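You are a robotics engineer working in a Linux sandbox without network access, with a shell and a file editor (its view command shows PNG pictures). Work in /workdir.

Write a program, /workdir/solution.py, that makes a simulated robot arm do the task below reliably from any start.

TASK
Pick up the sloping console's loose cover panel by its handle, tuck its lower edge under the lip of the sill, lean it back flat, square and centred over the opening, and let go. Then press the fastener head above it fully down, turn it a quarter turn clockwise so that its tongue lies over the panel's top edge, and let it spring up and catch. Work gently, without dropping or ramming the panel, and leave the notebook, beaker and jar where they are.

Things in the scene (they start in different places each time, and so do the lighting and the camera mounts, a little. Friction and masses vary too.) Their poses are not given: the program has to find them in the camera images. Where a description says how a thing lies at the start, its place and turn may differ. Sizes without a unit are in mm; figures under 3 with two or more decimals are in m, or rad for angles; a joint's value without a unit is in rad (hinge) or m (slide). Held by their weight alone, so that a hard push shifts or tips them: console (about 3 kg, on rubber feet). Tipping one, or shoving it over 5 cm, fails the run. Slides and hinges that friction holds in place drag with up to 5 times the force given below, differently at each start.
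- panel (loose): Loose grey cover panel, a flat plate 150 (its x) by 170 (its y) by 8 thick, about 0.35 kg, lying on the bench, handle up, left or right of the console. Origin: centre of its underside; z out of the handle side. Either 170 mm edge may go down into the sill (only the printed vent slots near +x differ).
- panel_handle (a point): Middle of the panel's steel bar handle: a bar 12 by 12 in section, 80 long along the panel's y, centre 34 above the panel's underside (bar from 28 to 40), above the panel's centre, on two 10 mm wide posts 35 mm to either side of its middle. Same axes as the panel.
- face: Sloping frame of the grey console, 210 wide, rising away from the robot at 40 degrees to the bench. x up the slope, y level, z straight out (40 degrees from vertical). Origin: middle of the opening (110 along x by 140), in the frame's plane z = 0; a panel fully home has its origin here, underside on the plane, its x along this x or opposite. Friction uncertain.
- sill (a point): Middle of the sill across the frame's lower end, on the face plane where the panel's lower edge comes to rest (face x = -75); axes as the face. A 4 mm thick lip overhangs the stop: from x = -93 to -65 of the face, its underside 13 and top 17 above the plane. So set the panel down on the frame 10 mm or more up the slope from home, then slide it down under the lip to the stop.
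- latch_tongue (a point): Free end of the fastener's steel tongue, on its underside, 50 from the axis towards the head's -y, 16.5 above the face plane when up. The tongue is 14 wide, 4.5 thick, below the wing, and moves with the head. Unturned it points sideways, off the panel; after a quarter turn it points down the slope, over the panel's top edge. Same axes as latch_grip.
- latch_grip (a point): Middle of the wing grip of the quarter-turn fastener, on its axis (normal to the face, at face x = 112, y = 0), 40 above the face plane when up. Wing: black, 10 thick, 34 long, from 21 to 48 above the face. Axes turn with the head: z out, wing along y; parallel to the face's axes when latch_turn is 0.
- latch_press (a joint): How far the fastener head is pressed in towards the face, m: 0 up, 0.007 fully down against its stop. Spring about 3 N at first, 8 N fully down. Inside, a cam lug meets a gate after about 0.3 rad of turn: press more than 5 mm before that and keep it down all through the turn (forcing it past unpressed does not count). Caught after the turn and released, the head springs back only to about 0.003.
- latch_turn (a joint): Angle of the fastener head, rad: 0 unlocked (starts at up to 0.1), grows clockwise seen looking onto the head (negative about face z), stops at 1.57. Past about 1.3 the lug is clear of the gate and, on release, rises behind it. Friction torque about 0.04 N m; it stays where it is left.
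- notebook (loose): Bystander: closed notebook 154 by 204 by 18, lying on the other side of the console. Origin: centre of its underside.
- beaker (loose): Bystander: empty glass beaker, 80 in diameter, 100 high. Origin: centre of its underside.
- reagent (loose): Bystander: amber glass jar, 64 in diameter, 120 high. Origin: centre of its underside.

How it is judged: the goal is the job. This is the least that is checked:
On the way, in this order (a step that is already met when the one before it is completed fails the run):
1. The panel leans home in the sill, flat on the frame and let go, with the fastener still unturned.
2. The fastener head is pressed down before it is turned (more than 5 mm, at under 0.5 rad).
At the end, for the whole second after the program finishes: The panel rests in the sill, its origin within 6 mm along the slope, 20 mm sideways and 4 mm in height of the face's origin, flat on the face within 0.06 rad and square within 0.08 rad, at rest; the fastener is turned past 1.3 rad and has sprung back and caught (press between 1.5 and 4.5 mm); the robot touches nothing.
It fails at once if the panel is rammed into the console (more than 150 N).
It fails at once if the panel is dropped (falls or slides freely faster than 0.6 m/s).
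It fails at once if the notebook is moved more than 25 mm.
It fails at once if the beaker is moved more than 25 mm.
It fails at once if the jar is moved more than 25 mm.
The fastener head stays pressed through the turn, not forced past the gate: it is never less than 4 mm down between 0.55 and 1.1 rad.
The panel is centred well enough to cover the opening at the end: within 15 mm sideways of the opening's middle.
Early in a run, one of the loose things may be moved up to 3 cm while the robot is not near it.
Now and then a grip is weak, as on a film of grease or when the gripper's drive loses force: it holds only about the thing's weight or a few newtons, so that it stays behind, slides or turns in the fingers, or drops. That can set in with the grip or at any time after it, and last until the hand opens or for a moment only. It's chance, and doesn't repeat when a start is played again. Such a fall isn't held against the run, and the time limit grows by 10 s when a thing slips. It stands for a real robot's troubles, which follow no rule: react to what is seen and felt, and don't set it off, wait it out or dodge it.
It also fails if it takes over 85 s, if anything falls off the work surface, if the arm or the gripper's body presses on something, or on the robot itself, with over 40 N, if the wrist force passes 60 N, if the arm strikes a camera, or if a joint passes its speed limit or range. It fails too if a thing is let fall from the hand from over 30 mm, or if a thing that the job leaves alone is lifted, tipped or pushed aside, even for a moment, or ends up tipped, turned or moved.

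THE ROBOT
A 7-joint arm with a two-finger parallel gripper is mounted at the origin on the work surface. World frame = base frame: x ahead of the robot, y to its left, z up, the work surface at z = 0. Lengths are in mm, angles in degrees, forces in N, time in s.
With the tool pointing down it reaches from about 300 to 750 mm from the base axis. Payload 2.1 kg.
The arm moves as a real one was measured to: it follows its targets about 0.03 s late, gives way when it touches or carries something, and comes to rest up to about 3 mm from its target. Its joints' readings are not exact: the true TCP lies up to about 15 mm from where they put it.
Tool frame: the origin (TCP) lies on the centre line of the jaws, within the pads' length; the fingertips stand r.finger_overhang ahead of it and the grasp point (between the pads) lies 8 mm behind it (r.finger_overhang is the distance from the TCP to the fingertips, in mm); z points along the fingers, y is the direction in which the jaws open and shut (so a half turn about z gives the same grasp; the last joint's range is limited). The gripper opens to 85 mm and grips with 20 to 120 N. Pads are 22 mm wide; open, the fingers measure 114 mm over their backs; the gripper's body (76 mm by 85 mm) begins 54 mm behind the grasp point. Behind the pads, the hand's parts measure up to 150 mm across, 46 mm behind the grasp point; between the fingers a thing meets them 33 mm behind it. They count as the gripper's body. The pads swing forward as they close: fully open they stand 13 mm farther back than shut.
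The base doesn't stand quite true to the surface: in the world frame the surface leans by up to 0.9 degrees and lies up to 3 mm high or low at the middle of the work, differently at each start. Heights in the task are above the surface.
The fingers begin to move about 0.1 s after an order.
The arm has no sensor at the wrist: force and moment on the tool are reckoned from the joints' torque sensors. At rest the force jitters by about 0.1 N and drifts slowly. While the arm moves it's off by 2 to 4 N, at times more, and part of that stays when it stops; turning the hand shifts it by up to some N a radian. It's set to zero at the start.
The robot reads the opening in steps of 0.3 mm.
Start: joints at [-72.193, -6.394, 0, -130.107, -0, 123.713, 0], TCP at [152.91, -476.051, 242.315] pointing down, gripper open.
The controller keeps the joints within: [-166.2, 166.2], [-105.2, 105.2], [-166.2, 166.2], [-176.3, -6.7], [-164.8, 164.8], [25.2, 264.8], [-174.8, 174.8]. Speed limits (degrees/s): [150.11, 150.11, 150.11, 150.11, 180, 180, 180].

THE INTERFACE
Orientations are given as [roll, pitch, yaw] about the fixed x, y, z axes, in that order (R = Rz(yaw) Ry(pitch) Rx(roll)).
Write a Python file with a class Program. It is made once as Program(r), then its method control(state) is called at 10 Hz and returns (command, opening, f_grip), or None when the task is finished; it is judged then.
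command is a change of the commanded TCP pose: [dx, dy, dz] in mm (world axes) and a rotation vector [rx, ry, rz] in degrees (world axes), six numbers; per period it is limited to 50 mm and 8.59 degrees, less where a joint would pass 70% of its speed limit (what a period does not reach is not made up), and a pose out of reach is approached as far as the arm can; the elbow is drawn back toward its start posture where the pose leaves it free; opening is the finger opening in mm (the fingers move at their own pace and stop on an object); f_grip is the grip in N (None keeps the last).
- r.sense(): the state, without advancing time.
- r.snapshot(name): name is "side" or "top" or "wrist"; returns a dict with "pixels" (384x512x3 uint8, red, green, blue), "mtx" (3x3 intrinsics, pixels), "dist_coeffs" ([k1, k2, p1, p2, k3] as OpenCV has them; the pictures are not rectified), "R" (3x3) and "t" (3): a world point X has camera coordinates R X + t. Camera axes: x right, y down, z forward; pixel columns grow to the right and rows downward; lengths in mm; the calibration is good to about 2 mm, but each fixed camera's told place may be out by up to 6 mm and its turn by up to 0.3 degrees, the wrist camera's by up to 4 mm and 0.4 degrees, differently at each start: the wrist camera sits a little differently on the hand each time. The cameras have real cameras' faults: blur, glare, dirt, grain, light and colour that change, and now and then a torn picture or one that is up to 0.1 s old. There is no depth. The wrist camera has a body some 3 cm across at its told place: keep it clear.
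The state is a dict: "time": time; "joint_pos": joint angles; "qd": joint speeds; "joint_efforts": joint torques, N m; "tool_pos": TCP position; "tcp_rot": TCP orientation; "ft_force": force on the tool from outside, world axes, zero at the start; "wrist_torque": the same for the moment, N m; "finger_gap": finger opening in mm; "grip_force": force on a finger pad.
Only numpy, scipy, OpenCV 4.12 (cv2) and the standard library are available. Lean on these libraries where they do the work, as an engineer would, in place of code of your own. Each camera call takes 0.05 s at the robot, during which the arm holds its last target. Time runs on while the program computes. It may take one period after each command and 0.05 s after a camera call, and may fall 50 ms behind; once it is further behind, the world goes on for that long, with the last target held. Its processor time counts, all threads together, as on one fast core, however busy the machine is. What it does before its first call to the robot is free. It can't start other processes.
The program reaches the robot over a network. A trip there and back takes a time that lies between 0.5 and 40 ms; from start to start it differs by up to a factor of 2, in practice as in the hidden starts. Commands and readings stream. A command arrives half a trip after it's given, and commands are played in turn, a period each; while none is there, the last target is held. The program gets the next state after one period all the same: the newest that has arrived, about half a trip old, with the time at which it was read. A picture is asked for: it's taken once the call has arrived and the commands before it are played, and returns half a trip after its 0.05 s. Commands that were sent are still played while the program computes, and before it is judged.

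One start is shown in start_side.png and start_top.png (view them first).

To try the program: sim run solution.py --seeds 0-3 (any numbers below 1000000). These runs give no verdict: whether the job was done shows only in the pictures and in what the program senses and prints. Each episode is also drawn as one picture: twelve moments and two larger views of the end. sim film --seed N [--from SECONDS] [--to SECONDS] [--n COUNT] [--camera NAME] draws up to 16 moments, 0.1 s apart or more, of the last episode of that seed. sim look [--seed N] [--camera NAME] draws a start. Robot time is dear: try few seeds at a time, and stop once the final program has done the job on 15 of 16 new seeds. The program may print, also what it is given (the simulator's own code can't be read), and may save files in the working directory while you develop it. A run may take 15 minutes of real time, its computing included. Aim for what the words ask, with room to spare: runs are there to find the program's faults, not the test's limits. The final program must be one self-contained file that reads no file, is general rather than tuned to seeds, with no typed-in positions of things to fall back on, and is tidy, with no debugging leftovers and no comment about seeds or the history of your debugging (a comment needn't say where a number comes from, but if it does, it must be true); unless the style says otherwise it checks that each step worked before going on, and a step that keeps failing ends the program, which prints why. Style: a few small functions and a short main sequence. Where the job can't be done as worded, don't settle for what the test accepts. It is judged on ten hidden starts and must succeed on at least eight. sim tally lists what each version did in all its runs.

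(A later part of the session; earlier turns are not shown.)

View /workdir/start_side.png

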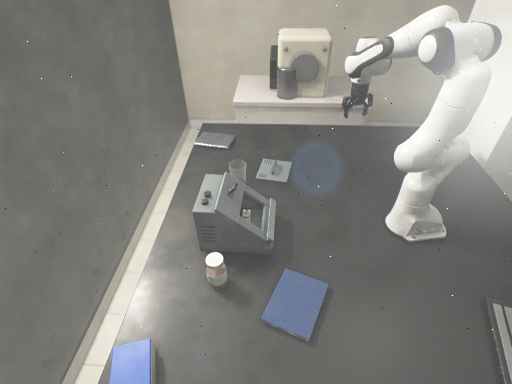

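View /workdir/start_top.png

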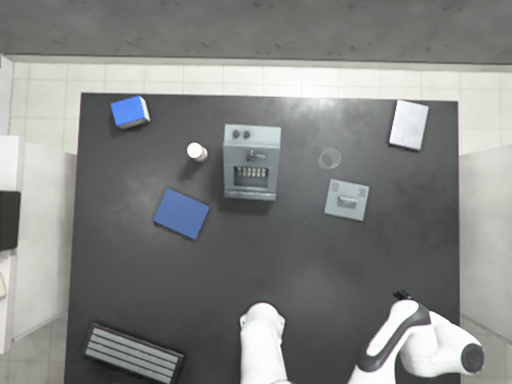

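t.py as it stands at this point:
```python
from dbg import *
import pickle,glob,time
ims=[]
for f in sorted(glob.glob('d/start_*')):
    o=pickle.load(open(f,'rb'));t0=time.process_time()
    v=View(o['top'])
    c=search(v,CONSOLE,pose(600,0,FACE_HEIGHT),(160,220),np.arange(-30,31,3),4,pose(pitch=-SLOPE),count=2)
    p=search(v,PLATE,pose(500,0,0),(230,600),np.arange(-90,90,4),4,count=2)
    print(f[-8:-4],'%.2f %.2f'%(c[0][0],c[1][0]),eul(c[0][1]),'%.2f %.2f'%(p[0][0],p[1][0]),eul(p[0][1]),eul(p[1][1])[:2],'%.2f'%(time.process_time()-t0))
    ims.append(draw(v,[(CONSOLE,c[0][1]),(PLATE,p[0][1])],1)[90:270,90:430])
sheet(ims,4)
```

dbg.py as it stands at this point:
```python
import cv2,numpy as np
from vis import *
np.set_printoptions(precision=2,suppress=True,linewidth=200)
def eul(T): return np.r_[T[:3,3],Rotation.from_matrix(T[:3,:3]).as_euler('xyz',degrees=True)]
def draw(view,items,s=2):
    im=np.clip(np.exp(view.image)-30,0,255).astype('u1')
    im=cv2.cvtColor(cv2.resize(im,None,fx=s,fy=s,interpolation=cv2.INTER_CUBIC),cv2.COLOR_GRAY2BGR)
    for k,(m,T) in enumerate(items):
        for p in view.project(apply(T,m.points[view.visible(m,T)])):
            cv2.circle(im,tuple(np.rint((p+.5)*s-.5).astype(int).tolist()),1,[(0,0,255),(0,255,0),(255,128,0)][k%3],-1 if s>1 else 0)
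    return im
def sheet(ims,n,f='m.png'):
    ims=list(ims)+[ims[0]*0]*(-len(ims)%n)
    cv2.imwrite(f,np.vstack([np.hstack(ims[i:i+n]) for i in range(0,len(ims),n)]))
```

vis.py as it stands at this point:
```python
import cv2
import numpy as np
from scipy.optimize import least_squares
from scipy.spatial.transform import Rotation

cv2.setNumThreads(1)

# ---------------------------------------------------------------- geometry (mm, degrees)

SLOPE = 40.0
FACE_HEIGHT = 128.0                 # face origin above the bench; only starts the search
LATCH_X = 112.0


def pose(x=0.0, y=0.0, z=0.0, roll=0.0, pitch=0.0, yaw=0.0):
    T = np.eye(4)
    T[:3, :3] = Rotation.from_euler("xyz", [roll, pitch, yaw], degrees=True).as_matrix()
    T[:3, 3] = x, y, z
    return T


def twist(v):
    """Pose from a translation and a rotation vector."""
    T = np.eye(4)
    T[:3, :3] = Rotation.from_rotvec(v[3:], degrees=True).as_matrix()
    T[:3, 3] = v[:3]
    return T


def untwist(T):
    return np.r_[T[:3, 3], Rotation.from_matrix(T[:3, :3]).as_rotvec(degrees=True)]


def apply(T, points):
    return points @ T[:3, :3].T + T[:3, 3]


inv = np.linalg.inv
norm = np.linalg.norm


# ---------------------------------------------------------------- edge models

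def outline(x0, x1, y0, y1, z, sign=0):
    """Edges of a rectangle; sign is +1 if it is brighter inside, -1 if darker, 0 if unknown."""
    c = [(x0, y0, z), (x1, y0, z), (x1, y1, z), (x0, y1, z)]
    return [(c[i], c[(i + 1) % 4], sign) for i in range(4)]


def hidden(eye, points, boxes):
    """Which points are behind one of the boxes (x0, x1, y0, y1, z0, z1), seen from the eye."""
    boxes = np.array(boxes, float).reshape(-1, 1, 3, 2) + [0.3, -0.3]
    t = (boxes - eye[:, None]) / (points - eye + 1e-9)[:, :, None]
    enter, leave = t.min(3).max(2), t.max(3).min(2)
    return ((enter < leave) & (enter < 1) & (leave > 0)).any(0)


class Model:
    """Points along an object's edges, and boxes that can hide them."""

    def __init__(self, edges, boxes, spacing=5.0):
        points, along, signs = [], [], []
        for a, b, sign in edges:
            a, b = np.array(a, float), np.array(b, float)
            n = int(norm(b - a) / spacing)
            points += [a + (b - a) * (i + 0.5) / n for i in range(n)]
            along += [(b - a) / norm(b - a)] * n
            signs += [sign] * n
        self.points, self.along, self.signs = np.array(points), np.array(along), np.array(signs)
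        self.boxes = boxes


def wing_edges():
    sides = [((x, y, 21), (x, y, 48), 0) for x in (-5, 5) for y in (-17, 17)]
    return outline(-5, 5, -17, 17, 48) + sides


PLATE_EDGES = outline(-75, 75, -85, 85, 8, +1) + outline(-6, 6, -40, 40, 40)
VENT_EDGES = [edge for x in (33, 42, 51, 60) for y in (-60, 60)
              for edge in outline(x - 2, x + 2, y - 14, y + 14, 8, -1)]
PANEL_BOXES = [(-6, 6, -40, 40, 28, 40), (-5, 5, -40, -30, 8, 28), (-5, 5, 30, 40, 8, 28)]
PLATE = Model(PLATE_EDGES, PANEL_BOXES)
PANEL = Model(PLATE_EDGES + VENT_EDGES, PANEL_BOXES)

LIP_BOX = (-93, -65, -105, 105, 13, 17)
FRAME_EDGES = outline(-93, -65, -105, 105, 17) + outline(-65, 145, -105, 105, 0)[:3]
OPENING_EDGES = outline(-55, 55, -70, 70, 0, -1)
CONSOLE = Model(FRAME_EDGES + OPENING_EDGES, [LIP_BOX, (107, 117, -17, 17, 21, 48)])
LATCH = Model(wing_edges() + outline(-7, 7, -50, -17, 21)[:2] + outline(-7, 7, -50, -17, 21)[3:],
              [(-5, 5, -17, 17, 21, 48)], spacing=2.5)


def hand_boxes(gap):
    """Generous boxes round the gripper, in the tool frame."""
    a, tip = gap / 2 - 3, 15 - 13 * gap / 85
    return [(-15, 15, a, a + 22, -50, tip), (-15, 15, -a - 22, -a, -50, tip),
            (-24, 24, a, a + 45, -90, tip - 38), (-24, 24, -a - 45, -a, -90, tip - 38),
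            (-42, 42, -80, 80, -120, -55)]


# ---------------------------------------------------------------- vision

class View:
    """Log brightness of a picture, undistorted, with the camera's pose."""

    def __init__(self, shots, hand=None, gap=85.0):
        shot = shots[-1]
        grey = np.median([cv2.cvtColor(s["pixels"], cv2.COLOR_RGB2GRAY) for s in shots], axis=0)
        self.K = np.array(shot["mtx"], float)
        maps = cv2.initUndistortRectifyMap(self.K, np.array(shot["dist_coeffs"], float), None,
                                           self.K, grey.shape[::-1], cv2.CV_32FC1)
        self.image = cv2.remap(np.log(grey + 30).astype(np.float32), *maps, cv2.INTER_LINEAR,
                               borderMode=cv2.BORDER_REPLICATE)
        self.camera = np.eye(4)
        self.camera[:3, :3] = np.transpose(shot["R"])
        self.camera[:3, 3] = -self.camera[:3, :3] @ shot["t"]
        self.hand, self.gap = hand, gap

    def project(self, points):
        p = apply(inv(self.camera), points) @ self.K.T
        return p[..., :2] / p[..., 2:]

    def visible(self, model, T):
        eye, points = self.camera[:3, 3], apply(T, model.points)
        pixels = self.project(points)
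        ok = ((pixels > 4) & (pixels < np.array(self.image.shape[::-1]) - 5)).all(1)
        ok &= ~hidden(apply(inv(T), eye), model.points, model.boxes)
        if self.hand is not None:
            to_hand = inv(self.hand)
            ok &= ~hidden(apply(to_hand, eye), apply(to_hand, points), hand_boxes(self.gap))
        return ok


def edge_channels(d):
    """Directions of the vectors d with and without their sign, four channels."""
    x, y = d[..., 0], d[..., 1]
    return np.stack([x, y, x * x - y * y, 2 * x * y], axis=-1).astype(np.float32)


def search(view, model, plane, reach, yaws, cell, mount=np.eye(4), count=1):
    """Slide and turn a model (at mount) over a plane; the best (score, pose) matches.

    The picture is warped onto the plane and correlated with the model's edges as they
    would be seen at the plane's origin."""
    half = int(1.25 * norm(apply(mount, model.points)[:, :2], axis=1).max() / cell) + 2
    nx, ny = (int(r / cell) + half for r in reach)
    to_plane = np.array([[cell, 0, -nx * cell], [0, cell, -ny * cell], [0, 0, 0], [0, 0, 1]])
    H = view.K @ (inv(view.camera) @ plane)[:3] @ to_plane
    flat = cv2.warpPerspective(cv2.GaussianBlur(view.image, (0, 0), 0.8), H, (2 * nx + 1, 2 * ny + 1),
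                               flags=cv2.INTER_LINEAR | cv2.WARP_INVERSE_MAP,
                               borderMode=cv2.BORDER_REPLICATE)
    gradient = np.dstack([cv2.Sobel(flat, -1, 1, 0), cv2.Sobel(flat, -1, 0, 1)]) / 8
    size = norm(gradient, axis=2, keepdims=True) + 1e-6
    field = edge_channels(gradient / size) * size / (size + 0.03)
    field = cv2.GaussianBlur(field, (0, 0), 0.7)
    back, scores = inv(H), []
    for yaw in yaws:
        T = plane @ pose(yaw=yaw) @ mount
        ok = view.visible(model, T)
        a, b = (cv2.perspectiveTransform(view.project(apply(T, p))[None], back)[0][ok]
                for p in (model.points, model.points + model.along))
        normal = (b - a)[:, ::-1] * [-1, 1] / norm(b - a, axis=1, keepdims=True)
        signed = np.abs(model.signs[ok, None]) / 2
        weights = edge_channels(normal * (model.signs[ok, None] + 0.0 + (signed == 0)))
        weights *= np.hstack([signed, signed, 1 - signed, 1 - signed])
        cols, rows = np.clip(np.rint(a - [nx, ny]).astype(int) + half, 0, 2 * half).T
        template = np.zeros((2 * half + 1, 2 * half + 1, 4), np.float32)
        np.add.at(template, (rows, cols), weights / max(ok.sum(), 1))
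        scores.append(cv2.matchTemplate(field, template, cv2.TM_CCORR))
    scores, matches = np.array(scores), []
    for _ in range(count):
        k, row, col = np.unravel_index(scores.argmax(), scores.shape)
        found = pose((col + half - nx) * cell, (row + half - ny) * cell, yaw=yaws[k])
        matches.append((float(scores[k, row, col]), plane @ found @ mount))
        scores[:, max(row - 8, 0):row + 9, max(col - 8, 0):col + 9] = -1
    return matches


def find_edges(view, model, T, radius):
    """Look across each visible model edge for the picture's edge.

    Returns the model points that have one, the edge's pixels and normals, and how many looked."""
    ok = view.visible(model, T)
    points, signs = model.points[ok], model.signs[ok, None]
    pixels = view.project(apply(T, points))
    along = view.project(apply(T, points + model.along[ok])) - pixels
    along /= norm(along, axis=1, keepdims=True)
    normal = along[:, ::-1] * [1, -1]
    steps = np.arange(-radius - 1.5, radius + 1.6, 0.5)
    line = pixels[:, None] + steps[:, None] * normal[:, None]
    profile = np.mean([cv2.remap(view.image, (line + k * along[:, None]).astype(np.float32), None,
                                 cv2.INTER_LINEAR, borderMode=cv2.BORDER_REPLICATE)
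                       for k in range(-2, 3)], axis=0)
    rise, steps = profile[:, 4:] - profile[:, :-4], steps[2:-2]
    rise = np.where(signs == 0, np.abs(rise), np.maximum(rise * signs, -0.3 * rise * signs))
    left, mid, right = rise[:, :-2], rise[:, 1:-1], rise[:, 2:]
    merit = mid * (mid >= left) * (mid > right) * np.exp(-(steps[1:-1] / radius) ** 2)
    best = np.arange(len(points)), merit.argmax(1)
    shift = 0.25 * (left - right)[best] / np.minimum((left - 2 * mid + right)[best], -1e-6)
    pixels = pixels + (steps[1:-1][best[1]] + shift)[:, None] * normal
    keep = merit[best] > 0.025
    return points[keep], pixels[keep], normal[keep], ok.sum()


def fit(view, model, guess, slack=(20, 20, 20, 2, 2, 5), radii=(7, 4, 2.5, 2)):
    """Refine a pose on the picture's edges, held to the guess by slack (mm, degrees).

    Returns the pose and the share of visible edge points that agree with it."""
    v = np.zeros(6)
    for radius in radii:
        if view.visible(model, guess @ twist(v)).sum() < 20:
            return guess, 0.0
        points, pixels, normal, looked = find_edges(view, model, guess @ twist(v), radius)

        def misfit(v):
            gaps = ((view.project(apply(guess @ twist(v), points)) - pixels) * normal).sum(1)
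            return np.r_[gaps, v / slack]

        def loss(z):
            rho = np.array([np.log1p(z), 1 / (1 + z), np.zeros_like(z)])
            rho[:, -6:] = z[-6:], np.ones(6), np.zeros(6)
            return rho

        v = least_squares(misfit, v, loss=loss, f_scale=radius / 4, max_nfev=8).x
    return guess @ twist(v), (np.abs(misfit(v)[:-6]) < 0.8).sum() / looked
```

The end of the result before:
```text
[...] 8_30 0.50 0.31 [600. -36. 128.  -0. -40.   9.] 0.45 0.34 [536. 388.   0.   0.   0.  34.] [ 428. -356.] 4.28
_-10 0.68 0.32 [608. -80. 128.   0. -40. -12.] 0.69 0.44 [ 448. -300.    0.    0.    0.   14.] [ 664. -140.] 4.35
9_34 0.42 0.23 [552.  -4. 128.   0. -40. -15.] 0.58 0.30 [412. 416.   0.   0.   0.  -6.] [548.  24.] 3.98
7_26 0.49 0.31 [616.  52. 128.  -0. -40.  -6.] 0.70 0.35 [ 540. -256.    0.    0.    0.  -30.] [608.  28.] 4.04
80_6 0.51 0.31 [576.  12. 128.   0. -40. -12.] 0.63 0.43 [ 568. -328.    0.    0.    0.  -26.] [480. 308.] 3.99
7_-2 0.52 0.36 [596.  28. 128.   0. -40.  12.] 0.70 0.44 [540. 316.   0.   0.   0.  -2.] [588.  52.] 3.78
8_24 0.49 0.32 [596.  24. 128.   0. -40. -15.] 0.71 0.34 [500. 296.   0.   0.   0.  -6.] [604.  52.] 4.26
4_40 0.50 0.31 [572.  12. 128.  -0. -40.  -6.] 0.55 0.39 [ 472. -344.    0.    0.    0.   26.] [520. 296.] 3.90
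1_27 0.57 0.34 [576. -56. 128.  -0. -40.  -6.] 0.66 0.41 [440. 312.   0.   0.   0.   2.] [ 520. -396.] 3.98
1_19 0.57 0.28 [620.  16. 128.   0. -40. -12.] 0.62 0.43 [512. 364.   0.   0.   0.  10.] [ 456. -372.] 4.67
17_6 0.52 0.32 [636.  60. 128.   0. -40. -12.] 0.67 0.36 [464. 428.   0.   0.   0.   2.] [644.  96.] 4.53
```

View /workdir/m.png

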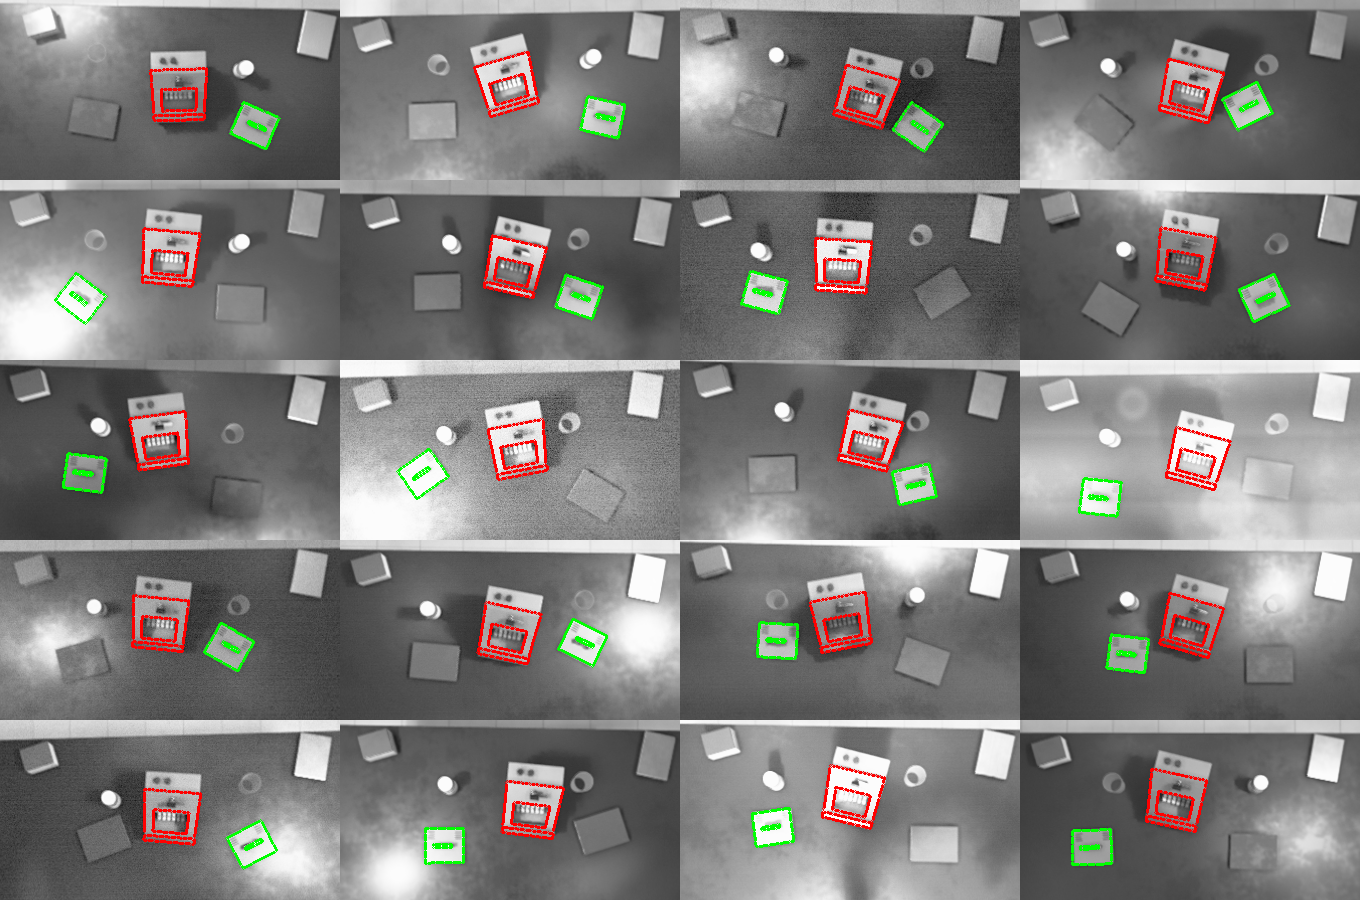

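```bash
cd /workdir; python3 - <<'E'
s=open('vis.py').read()
s=s.replace("from scipy.optimize","from scipy import fft\nfrom scipy.optimize")
s=s.replace("""    field = cv2.GaussianBlur(field, (0, 0), 0.7)
""","""    shape = [fft.next_fast_len(n, real=True) for n in flat.shape]
    field = fft.rfft2(cv2.GaussianBlur(field, (0, 0), 0.7).transpose(2, 0, 1), shape)
""")
s=s.replace("""        template = np.zeros((2 * half + 1, 2 * half + 1, 4), np.float32)
        np.add.at(template, (rows, cols), weights / max(ok.sum(), 1))
        scores.append(cv2.matchTemplate(field, template, cv2.TM_CCORR))
""","""        template = np.zeros((4, 2 * half + 1, 2 * half + 1), np.float32)
        np.add.at(template, (slice(None), rows, cols), weights.T / max(ok.sum(), 1))
        score = fft.irfft2((field * fft.rfft2(template, shape).conj()).sum(0), shape)
        scores.append(score[:2 * (ny - half) + 1, :2 * (nx - half) + 1])
""")
open('vis.py','w').write(s)
E
OMP_NUM_THREADS=1 python3 t.py | tail -3
cat > t2.py <<'E'
from dbg import *
import pickle,glob,time
o,log=pickle.load(open('d/p1.pkl','rb'))
ims=[]
for i in range(3,14):
    n,c,st=o[i];v=View([c],pose(*st['tool_pos'],*st['tcp_rot']));t0=time.process_time()
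    if i<6:
        m=PANEL;s,T=search(v,m,pose(492,-400,0,yaw=-14),(50,50),np.arange(-8,9,2),2)[0]
    else:
        m=CONSOLE;s,T=search(v,m,pose(612,12,128,0,-40,15),(40,40),np.arange(-4,5,2),2.5)[0]
    t1=time.process_time()
    T,q=fit(v,m,T);it=[(m,T)]
    print(i,'%.2f %.2f'%(s,q),eul(T),'%.2f %.2f'%(t1-t0,time.process_time()-t1))
    if i>6:
        L,q=fit(v,LATCH,T@pose(LATCH_X),(3,3,3,.1,.1,5),(4,2.5,2));it.append((LATCH,L));print('      latch %.2f'%q,eul(inv(T)@L))
    ims.append(draw(v,it)[:640,150:900])
sheet([ims[i] for i in (1,2,4,7,8,9)],3)
for st,c in log[116:200:2]: print('%.1f'%st['time'],st['joint_pos'].round(0),st['qd'].round(0),st['tool_pos']-c[:3,3],st['ft_force'])
E
OMP_NUM_THREADS=1 python3 t2.py
```

View /workdir/m.png

```text
1_27 0.57 0.34 [576. -56. 128.  -0. -40.  -6.] 0.66 0.41 [440. 312.   0.   0.   0.   2.] [ 520. -396.] 0.28
1_19 0.57 0.28 [620.  16. 128.   0. -40. -12.] 0.62 0.43 [512. 364.   0.   0.   0.  10.] [ 456. -372.] 0.27
17_6 0.52 0.32 [636.  60. 128.   0. -40. -12.] 0.67 0.36 [464. 428.   0.   0.   0.   2.] [644.  96.] 0.38
3 0.55 0.79 [ 502.28 -418.68    9.2    -0.66   -0.16  -13.94] 0.05 0.07
4 0.57 0.74 [ 494.75 -432.03   10.05   -0.96   -1.46  -13.89] 0.06 0.07
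5 0.49 0.71 [ 495.18 -431.5    10.02   -0.96    0.1   -14.01] 0.04 0.05
6 0.65 0.86 [628.09  -0.88 134.06  -1.25 -39.58  15.72] 0.03 0.07
7 0.62 0.94 [623.79  -0.05 136.24  -0.54 -39.91  15.21] 0.03 0.06
      latch 0.00 [112.   0.  -0.   0.   0.  -0.]
8 0.63 0.96 [622.84   1.1  133.61  -0.47 -40.48  15.06] 0.03 0.05
      latch 0.00 [112.   0.   0.   0.   0.   0.]
9 0.55 0.80 [623.12   4.9  135.95  -1.68 -41.08  15.27] 0.04 0.08
      latch 0.00 [112.   0.  -0.  -0.   0.  -0.]
10 0.52 0.74 [625.82   6.48 132.98   0.18 -39.95  14.93] 0.04 0.09
      latch 0.73 [114.29   1.91  -1.45  -0.     0.    -1.06]
11 0.44 0.79 [621.12   7.65 137.51  -0.36 -41.48  15.21] 0.03 0.08
      latch 0.39 [109.72  -0.73  -1.26   0.    -0.     3.63]
12 0.53 0.71 [625.89   5.17 128.59   0.93 -38.09  14.45] 0.03 0.08
      latch 0.62 [112.    -0.42  -0.09  -0.    -0.02   0.34]
13 0.72 0.84 [618.55  -1.92 130.33  -0.7  -40.24  15.1 ] 0.03 0.06
      latch 0.60 [112.94   0.84  -0.34   0.     0.    -0.83]
12.1 [  -9.   -3.    9. -121.    2.  125.  -12.] [  1. -41.  -7. -68.  20.  68. -18.] [ 8.25 -0.45  5.55] [3.79 6.91 1.49]
12.3 [  -8.  -11.    7. -135.    7.  141.  -17.] [  8. -36. -11. -71.  34.  82. -31.] [ 8.15 -0.18  5.92] [1.76 5.38 0.17]
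12.5 [  -5.  -17.    4. -148.   16.  157.  -25.] [ 30. -24. -24. -58.  54.  78. -50.] [ 6.51 -0.62  4.63] [-0.13  6.08  2.99]
12.7 [   4.  -20.   -3. -157.   28.  171.  -37.] [ 65.  -9. -52. -32.  64.  60. -62.] [ 3.52 -1.07  2.81] [-1.41  5.01  1.64]
12.9 [  17.  -21.  -14. -161.   38.  180.  -46.] [ 40.  -4. -36.  -7.  16.  20. -20.] [-0.13 -1.06 -0.44] [-0.55  5.12  0.96]
13.1 [  19.  -21.  -16. -161.   38.  181.  -47.] [-0.  0. -0.  1. -3. -0.  2.] [ 0.09 -1.12 -0.31] [-0.82  5.34  1.77]
13.3 [  19.  -21.  -16. -161.   37.  181.  -46.] [ 0.  0. -2.  0. -4. -0.  3.] [ 0.52 -1.71 -0.03] [-0.87  6.4   2.5 ]
13.6 [  20.  -21.  -17. -161.   36.  181.  -46.] [ 17.   2. -16.   1.  -0.   2.   0.] [-3.69 -1.73  2.32] [-1.24  4.63  1.81]
13.8 [  32.  -18.  -28. -159.   39.  183.  -48.] [103.  35. -92.  26.  29.  22. -27.] [-12.77  -2.22   7.65] [-1.67  6.18  1.78]
14.0 [  53.  -13.  -47. -154.   43.  187.  -52.] [103.   3. -99.  14.   6.  12. -10.] [-13.47  -0.74   9.75] [-0.08  4.39  2.2 ]
14.2 [  66.  -13.  -60. -153.   42.  188.  -52.] [  6.   0.  -8.  -1. -13.   1.  11.] [-8.69 -1.51  6.1 ] [-0.47  6.37  1.66]
14.4 [  66.  -13.  -60. -153.   39.  188.  -50.] [ -2.  -0.   0.  -2. -11.   0.  10.] [-8.03 -1.84  6.6 ] [-3.34  5.48  1.69]
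14.6 [  65.  -13.  -60. -153.   37.  188.  -48.] [ -2.  -0.   0.  -1. -11.   0.   9.] [-8.16 -1.53  6.44] [-2.38  6.66  1.19]
14.9 [  65.  -13.  -60. -154.   34.  188.  -47.] [ -3.  -0.   0.  -2. -21.   0.  -0.] [-7.94 -0.91  6.75] [-1.96  6.92  1.31]
15.1 [  64.  -13.  -60. -154.   30.  189.  -49.] [ -4.   0.  -1.  -3. -26.   0. -15.] [-8.15 -0.62  6.67] [-0.41  5.02  1.81]
15.3 [  63.  -13.  -61. -155.   24.  189.  -53.] [ -5.   0.  -2.  -3. -29.   0. -22.] [-8.05 -0.5   6.92] [-2.93  6.7   0.36]
15.5 [  62.  -13.  -61. -155.   18.  189.  -58.] [ -4.   0.  -2.  -2. -28.   0. -25.] [-8.14 -0.5   7.06] [-2.47  6.38  1.93]
15.7 [  61.  -13.  -61. -155.   13.  189.  -62.] [ -3.   1.  -2.  -1. -23.   0. -22.] [-8.1  -0.58  7.11] [-2.65  7.8   1.6 ]
15.9 [  61.  -13.  -62. -156.   10.  189.  -66.] [ -2.   0.  -2.  -1. -14.   0. -15.] [-8.11 -0.79  7.2 ] [-4.66  6.97  0.7 ]
16.1 [  61.  -13.  -62. -156.    8.  189.  -68.] [-0.  0. -0. -0. -3. -0. -3.] [-8.15 -1.04  7.23] [-4.19  6.39  1.53]
16.3 [  61.  -13.  -62. -156.    8.  189.  -69.] [-0. -0. -0.  0. -0. -0.  0.] [-8.16 -1.1   7.23] [-3.75  6.41  1.04]
16.5 [  61.  -13.  -62. -156.    8.  189.  -69.] [ 0. -0. -0. -0.  0. -0. -0.] [-8.15 -1.1   7.23] [-3.85  6.21  0.97]
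16.8 [  61.  -13.  -62. -156.    8.  189.  -69.] [-2. -0.  1. -0.  0.  0. -7.] [-7.79 -1.17  6.79] [-3.94  7.21  0.78]
16.9 [  58.  -13.  -60. -156.    6.  188.  -71.] [-23.  -0.  20.  -2. -14.  -3. -17.] [-6.44 -1.22  5.42] [-4.36  8.2  -0.72]
17.1 [  53.  -13.  -55. -156.    3.  187.  -76.] [-31.  -5.  26.  -4. -20.  -5. -26.] [-5.48 -1.26  4.31] [-2.89  9.2  -0.34]
17.4 [  46.  -15.  -50. -157.   -1.  186.  -81.] [-29.  -6.  23.  -4. -22.  -6. -30.] [-5.37 -1.38  4.43] [-1.91  7.64 -2.33]
17.6 [  41.  -16.  -46. -158.   -6.  185.  -88.] [-22.  -7.  17.  -3. -20.  -6. -30.] [-5.4  -1.15  4.55] [-4.56  8.82 -2.13]
17.8 [  37.  -17.  -43. -158.   -9.  184.  -93.] [-14.  -6.  10.  -2. -13.  -5. -25.] [-5.86 -1.39  5.1 ] [-4.13  9.12 -2.29]
17.9 [  35.  -18.  -41. -159.  -11.  183.  -97.] [ -7.  -4.   6.  -1.  -2.  -3. -15.] [-6.61 -1.64  5.82] [-5.54  7.38 -3.03]
18.1 [  35.  -19.  -41. -159.  -10.  183.  -99.] [-1. -0.  3. -0.  6.  0. -3.] [-7.41 -1.97  6.46] [-4.08  6.51 -1.81]
18.4 [  34.  -19.  -40. -159.   -9.  183. -100.] [-1.  0.  3. -0.  7.  0. -6.] [-7.46 -1.61  6.57] [-4.42  5.83 -1.38]
18.6 [  34.  -19.  -40. -159.   -8.  183. -101.] [-1. -0.  2. -0.  7. -0. -5.] [-7.58 -1.72  6.63] [-5.01  5.86 -1.6 ]
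18.8 [  38.  -17.  -43. -159.   -5.  184. -103.] [ 70.  21. -63.   9.  23.  19. -19.] [-17.75  -3.24  15.25] [-6.45  6.29  1.96]
19.0 [  58.  -12.  -61. -156.   -1.  188. -106.] [108.  15. -99.  13.  11.  16.  -5.] [-18.54  -1.54  16.14] [-6.66  7.35 -3.2 ]
19.2 [  72.  -12.  -75. -154.    0.  190. -107.] [  9.  -0. -11.   1.   4.   1.  -6.] [-13.49  -1.33  11.85] [-4.67  7.23 -1.14]
19.4 [  72.  -12.  -75. -154.    1.  190. -108.] [-0. -0.  1. -0.  4. -0. -3.] [-13.38  -2.33  11.88] [-4.61  7.3  -1.99]
19.6 [  72.  -12.  -74. -154.    2.  190. -109.] [-0. -0.  0. -0.  3. -0. -3.] [-13.41  -2.48  11.83] [-5.24  6.75 -1.67]
19.9 [  71.  -12.  -73. -154.    3.  189. -109.] [-11.   0.  16.  15.   5. -16.   0.] [-20.1   -2.84   5.7 ] [-6.51  8.66 -2.64]
20.1 [  69.  -11.  -70. -148.    4.  184. -109.] [ -6.   8.  13.  31.   8. -30.   3.] [-20.67  -3.91   5.75] [-4.86  7.2  -3.2 ]
20.3 [  69.   -9.  -68. -143.    6.  179. -108.] [  3.   8.   1.  22.  10. -19.  -0.] [-17.6   -3.08   8.86] [-4.95  8.33 -3.67]
20.5 [  69.   -8.  -68. -141.    8.  177. -110.] [-0.  1.  2. -1. 10. -0. -8.] [-12.47  -1.89  13.79] [-5.67  5.74 -1.71]
20.7 [  69.   -8.  -67. -141.   10.  177. -111.] [-4.  1.  5.  0.  9.  0. -7.] [-13.74  -1.96  12.26] [-5.96  4.94  0.62]
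```

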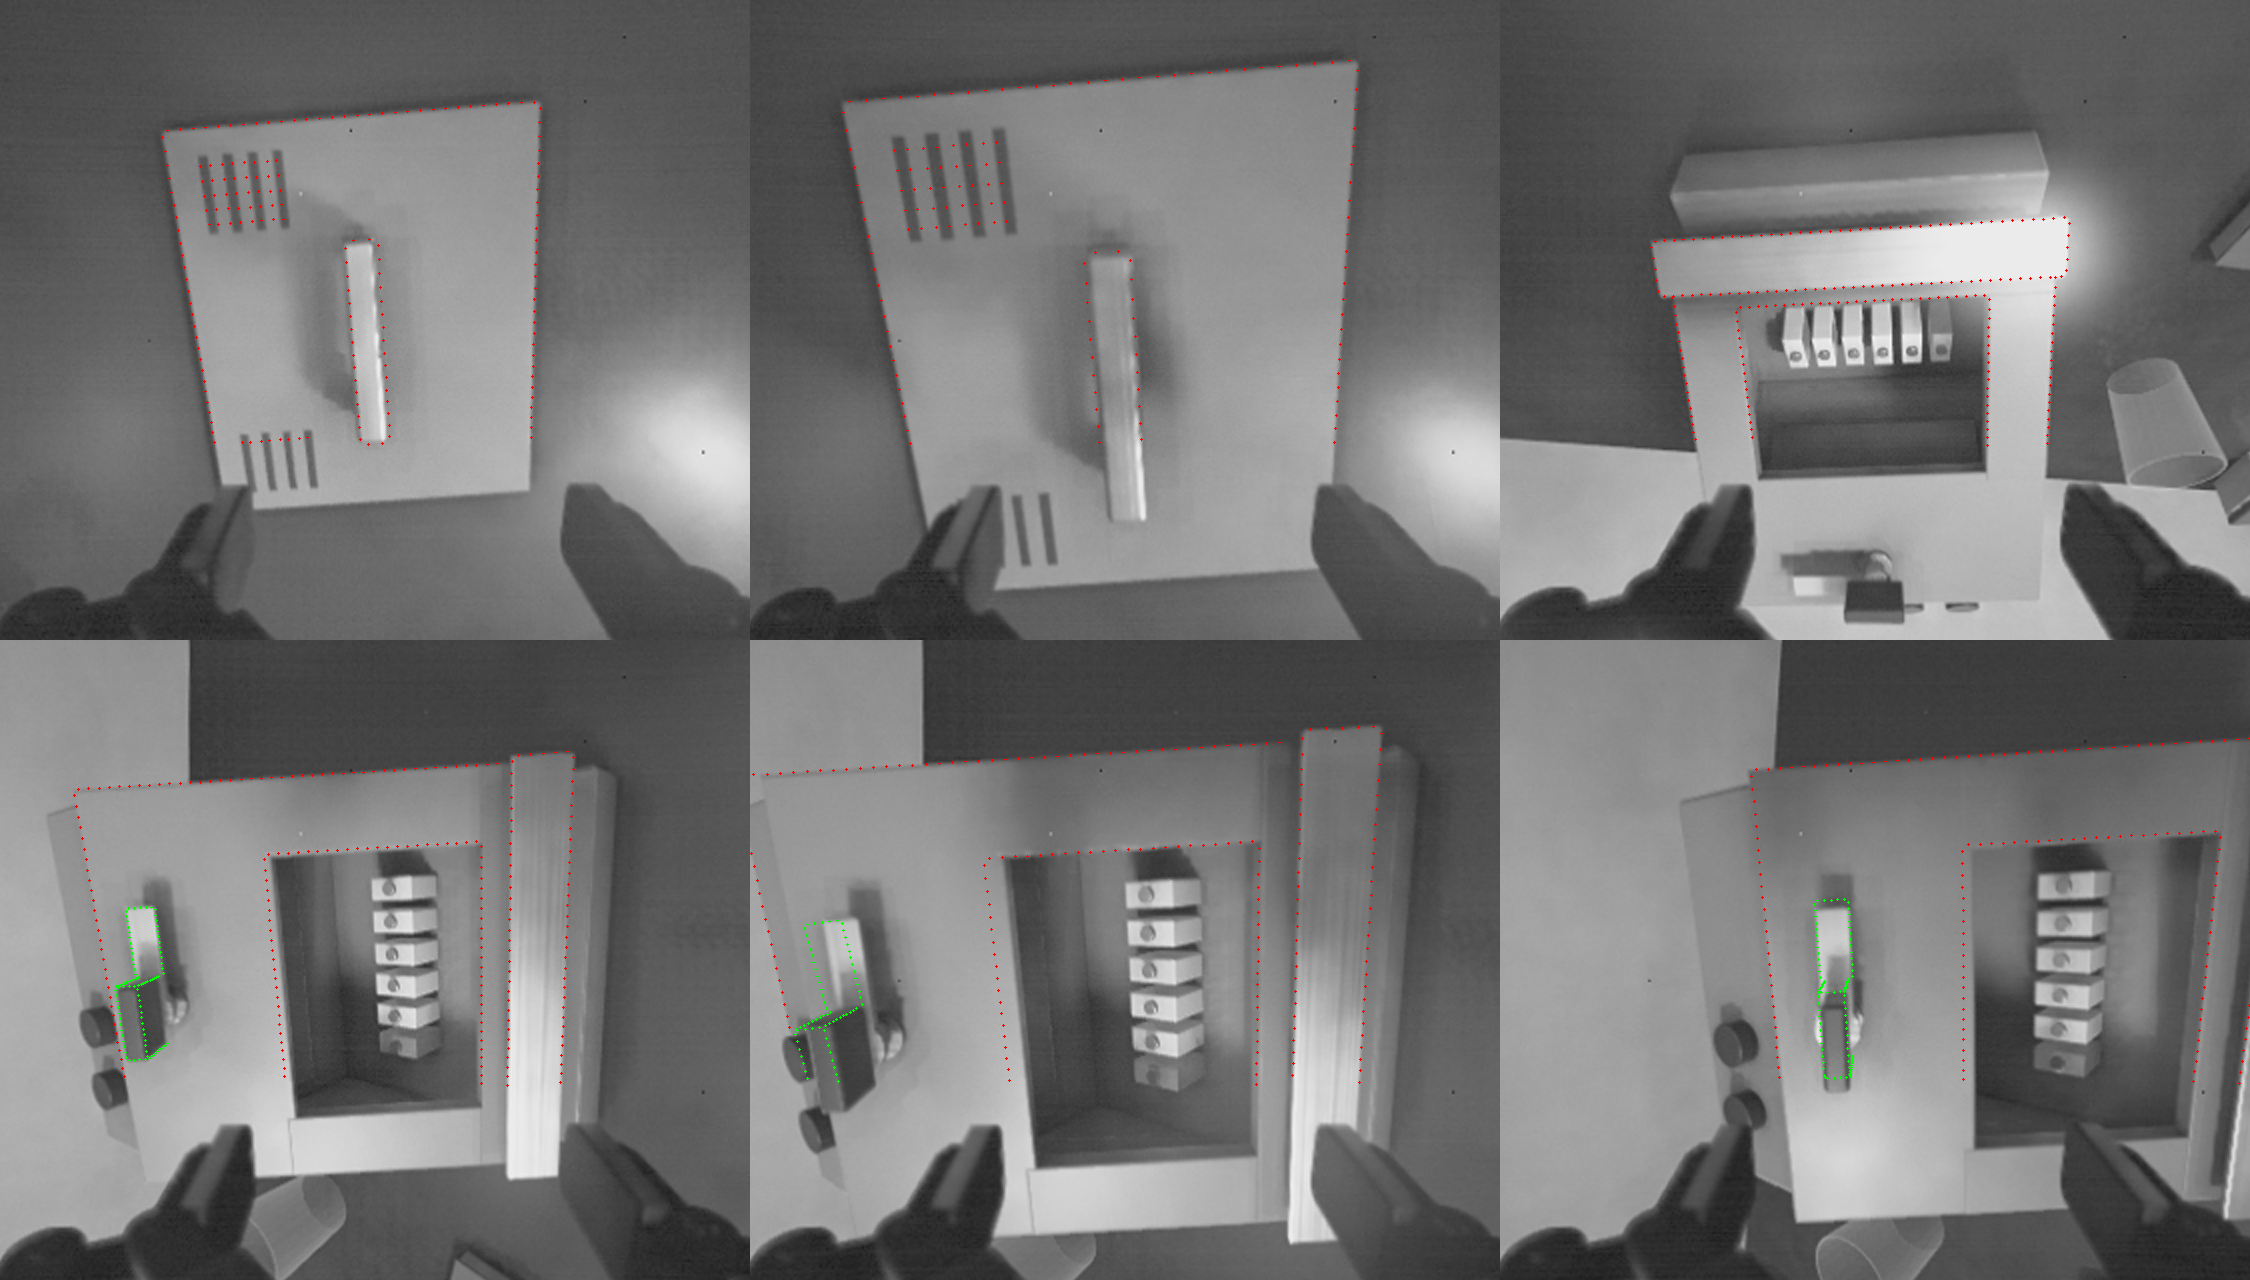

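View /workdir/pics/film_2_1.png

```bash
cd /workdir; python3 - <<'E'
s=open('vis.py').read()
a=s.index("    a, tip = gap");b=s.index("# ---------------------------------------------------------------- vision")
s=s[:a]+"""    a, tip = gap / 2 - 3, 15 - 13 * gap / 85
    return [(-14, 14, a, a + 20, -120, tip), (-14, 14, -a - 20, -a, -120, tip),
            (-16, 16, a, a + 45, -120, tip - 38), (-16, 16, -a - 45, -a, -120, tip - 38),
            (-16, 16, -80, 80, -120, -64)]


"""+s[b:]
open('vis.py','w').write(s)
E
cat > t3.py <<'E'
from dbg import *
import pickle
o,log=pickle.load(open('d/p1.pkl','rb'))
for i in (4,5):
    n,c,st=o[i];v=View([c],pose(*st['tool_pos'],*st['tcp_rot']))
    T,q=fit(v,PLATE,pose(495,-432,10,yaw=-14));print(eul(T),q)
    for ax,rng in ((0,np.arange(20,72,.1)),(1,np.arange(-84,-30,.1))):
        P=np.zeros((len(rng),3));P[:,2]=8;P[:,ax]=rng;P[:,1-ax]=(-60,51)[ax]
        pr=cv2.remap(v.image,v.project(apply(T,P))[None].astype('f4'),None,cv2.INTER_CUBIC)[0]
        b=pr<(pr.max()+pr.min())/2;print(rng[1:][b[1:]!=b[:-1]])
ims=[]
for i in (5,14):
    n,c,st=o[i];v=View([c],pose(*st['tool_pos'],*st['tcp_rot']),st['finger_gap'])
    g=Model([((x,-150,0),(x,150,0),0) for x in range(-100,200,5)],[])
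    ims.append(draw(v,[(g,v.hand@pose(z=40))]))
sheet(ims,2)
E
python3 t3.py;  OMP_NUM_THREADS=1 python3 t2.py | head -18;python3 t3.py >/dev/null
```

View /workdir/m.png

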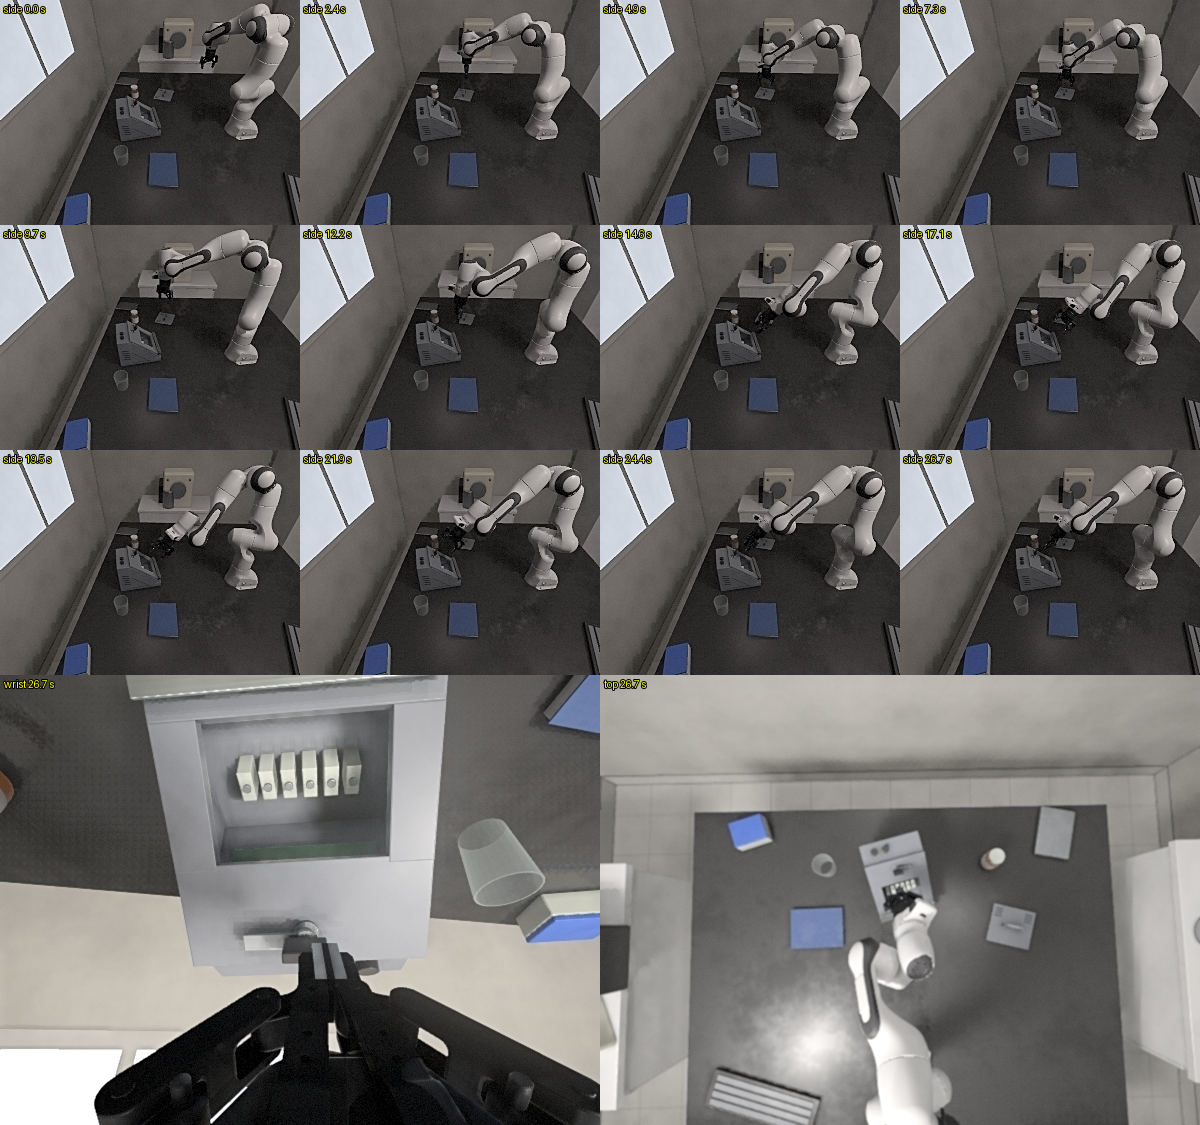

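```text
[ 495.19 -432.09   10.18   -0.85   -0.1   -13.97] 0.8366013071895425
[28.4 31.9 38.3 42.2 48.1 52.6 58.2 62.3]
[-75.3 -44.8]
[ 495.1  -431.49   10.16   -0.67   -0.07  -13.97] 0.9071428571428571
[28.4 32.  38.2 42.2 48.2 52.3 58.5 62.2]
[-75.  -44.9]
3 0.55 0.84 [ 502.39 -418.65    9.51   -0.88   -0.62  -13.95] 0.08 0.11
4 0.47 0.71 [ 494.76 -431.99   10.18   -0.77   -1.37  -13.92] 0.07 0.11
5 0.41 0.45 [ 495.85 -433.01    4.72    0.11   -3.05  -13.38] 0.07 0.11
6 0.58 0.78 [627.76  -1.24 134.83  -0.9  -40.19  15.56] 0.05 0.12
7 0.58 0.84 [623.85   0.08 135.59  -0.62 -39.    15.36] 0.05 0.12
      latch 0.85 [114.09  -0.36  -0.74  -0.     0.    -0.76]
8 0.57 0.86 [622.89   1.07 133.55  -0.47 -40.38  15.  ] 0.05 0.11
      latch 0.00 [112.   0.   0.   0.   0.   0.]
9 0.51 0.73 [624.4    3.52 134.35   1.36 -39.89  14.74] 0.05 0.11
      latch 0.00 [112.   0.   0.   0.   0.   0.]
10 0.57 0.72 [624.83   7.64 134.55   0.13 -38.87  15.16] 0.05 0.11
      latch 0.74 [113.51   0.34  -0.45  -0.     0.    -1.65]
11 0.48 0.69 [621.65   7.69 135.88  -1.43 -41.83  15.44] 0.04 0.11
      latch 0.52 [111.57  -1.55  -3.1    0.    -0.    -0.8 ]
12 0.53 0.66 [621.73   5.1  128.89  -0.65 -42.82  15.45] 0.06 0.11
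      latch 0.31 [110.3   -0.73  -0.01  -0.    -0.     5.04]
13 0.64 0.75 [620.59  -1.57 132.12  -0.44 -40.51  15.12] 0.03 0.07
      latch 0.56 [116.42   0.3   -2.44   0.     0.    -0.05]
```

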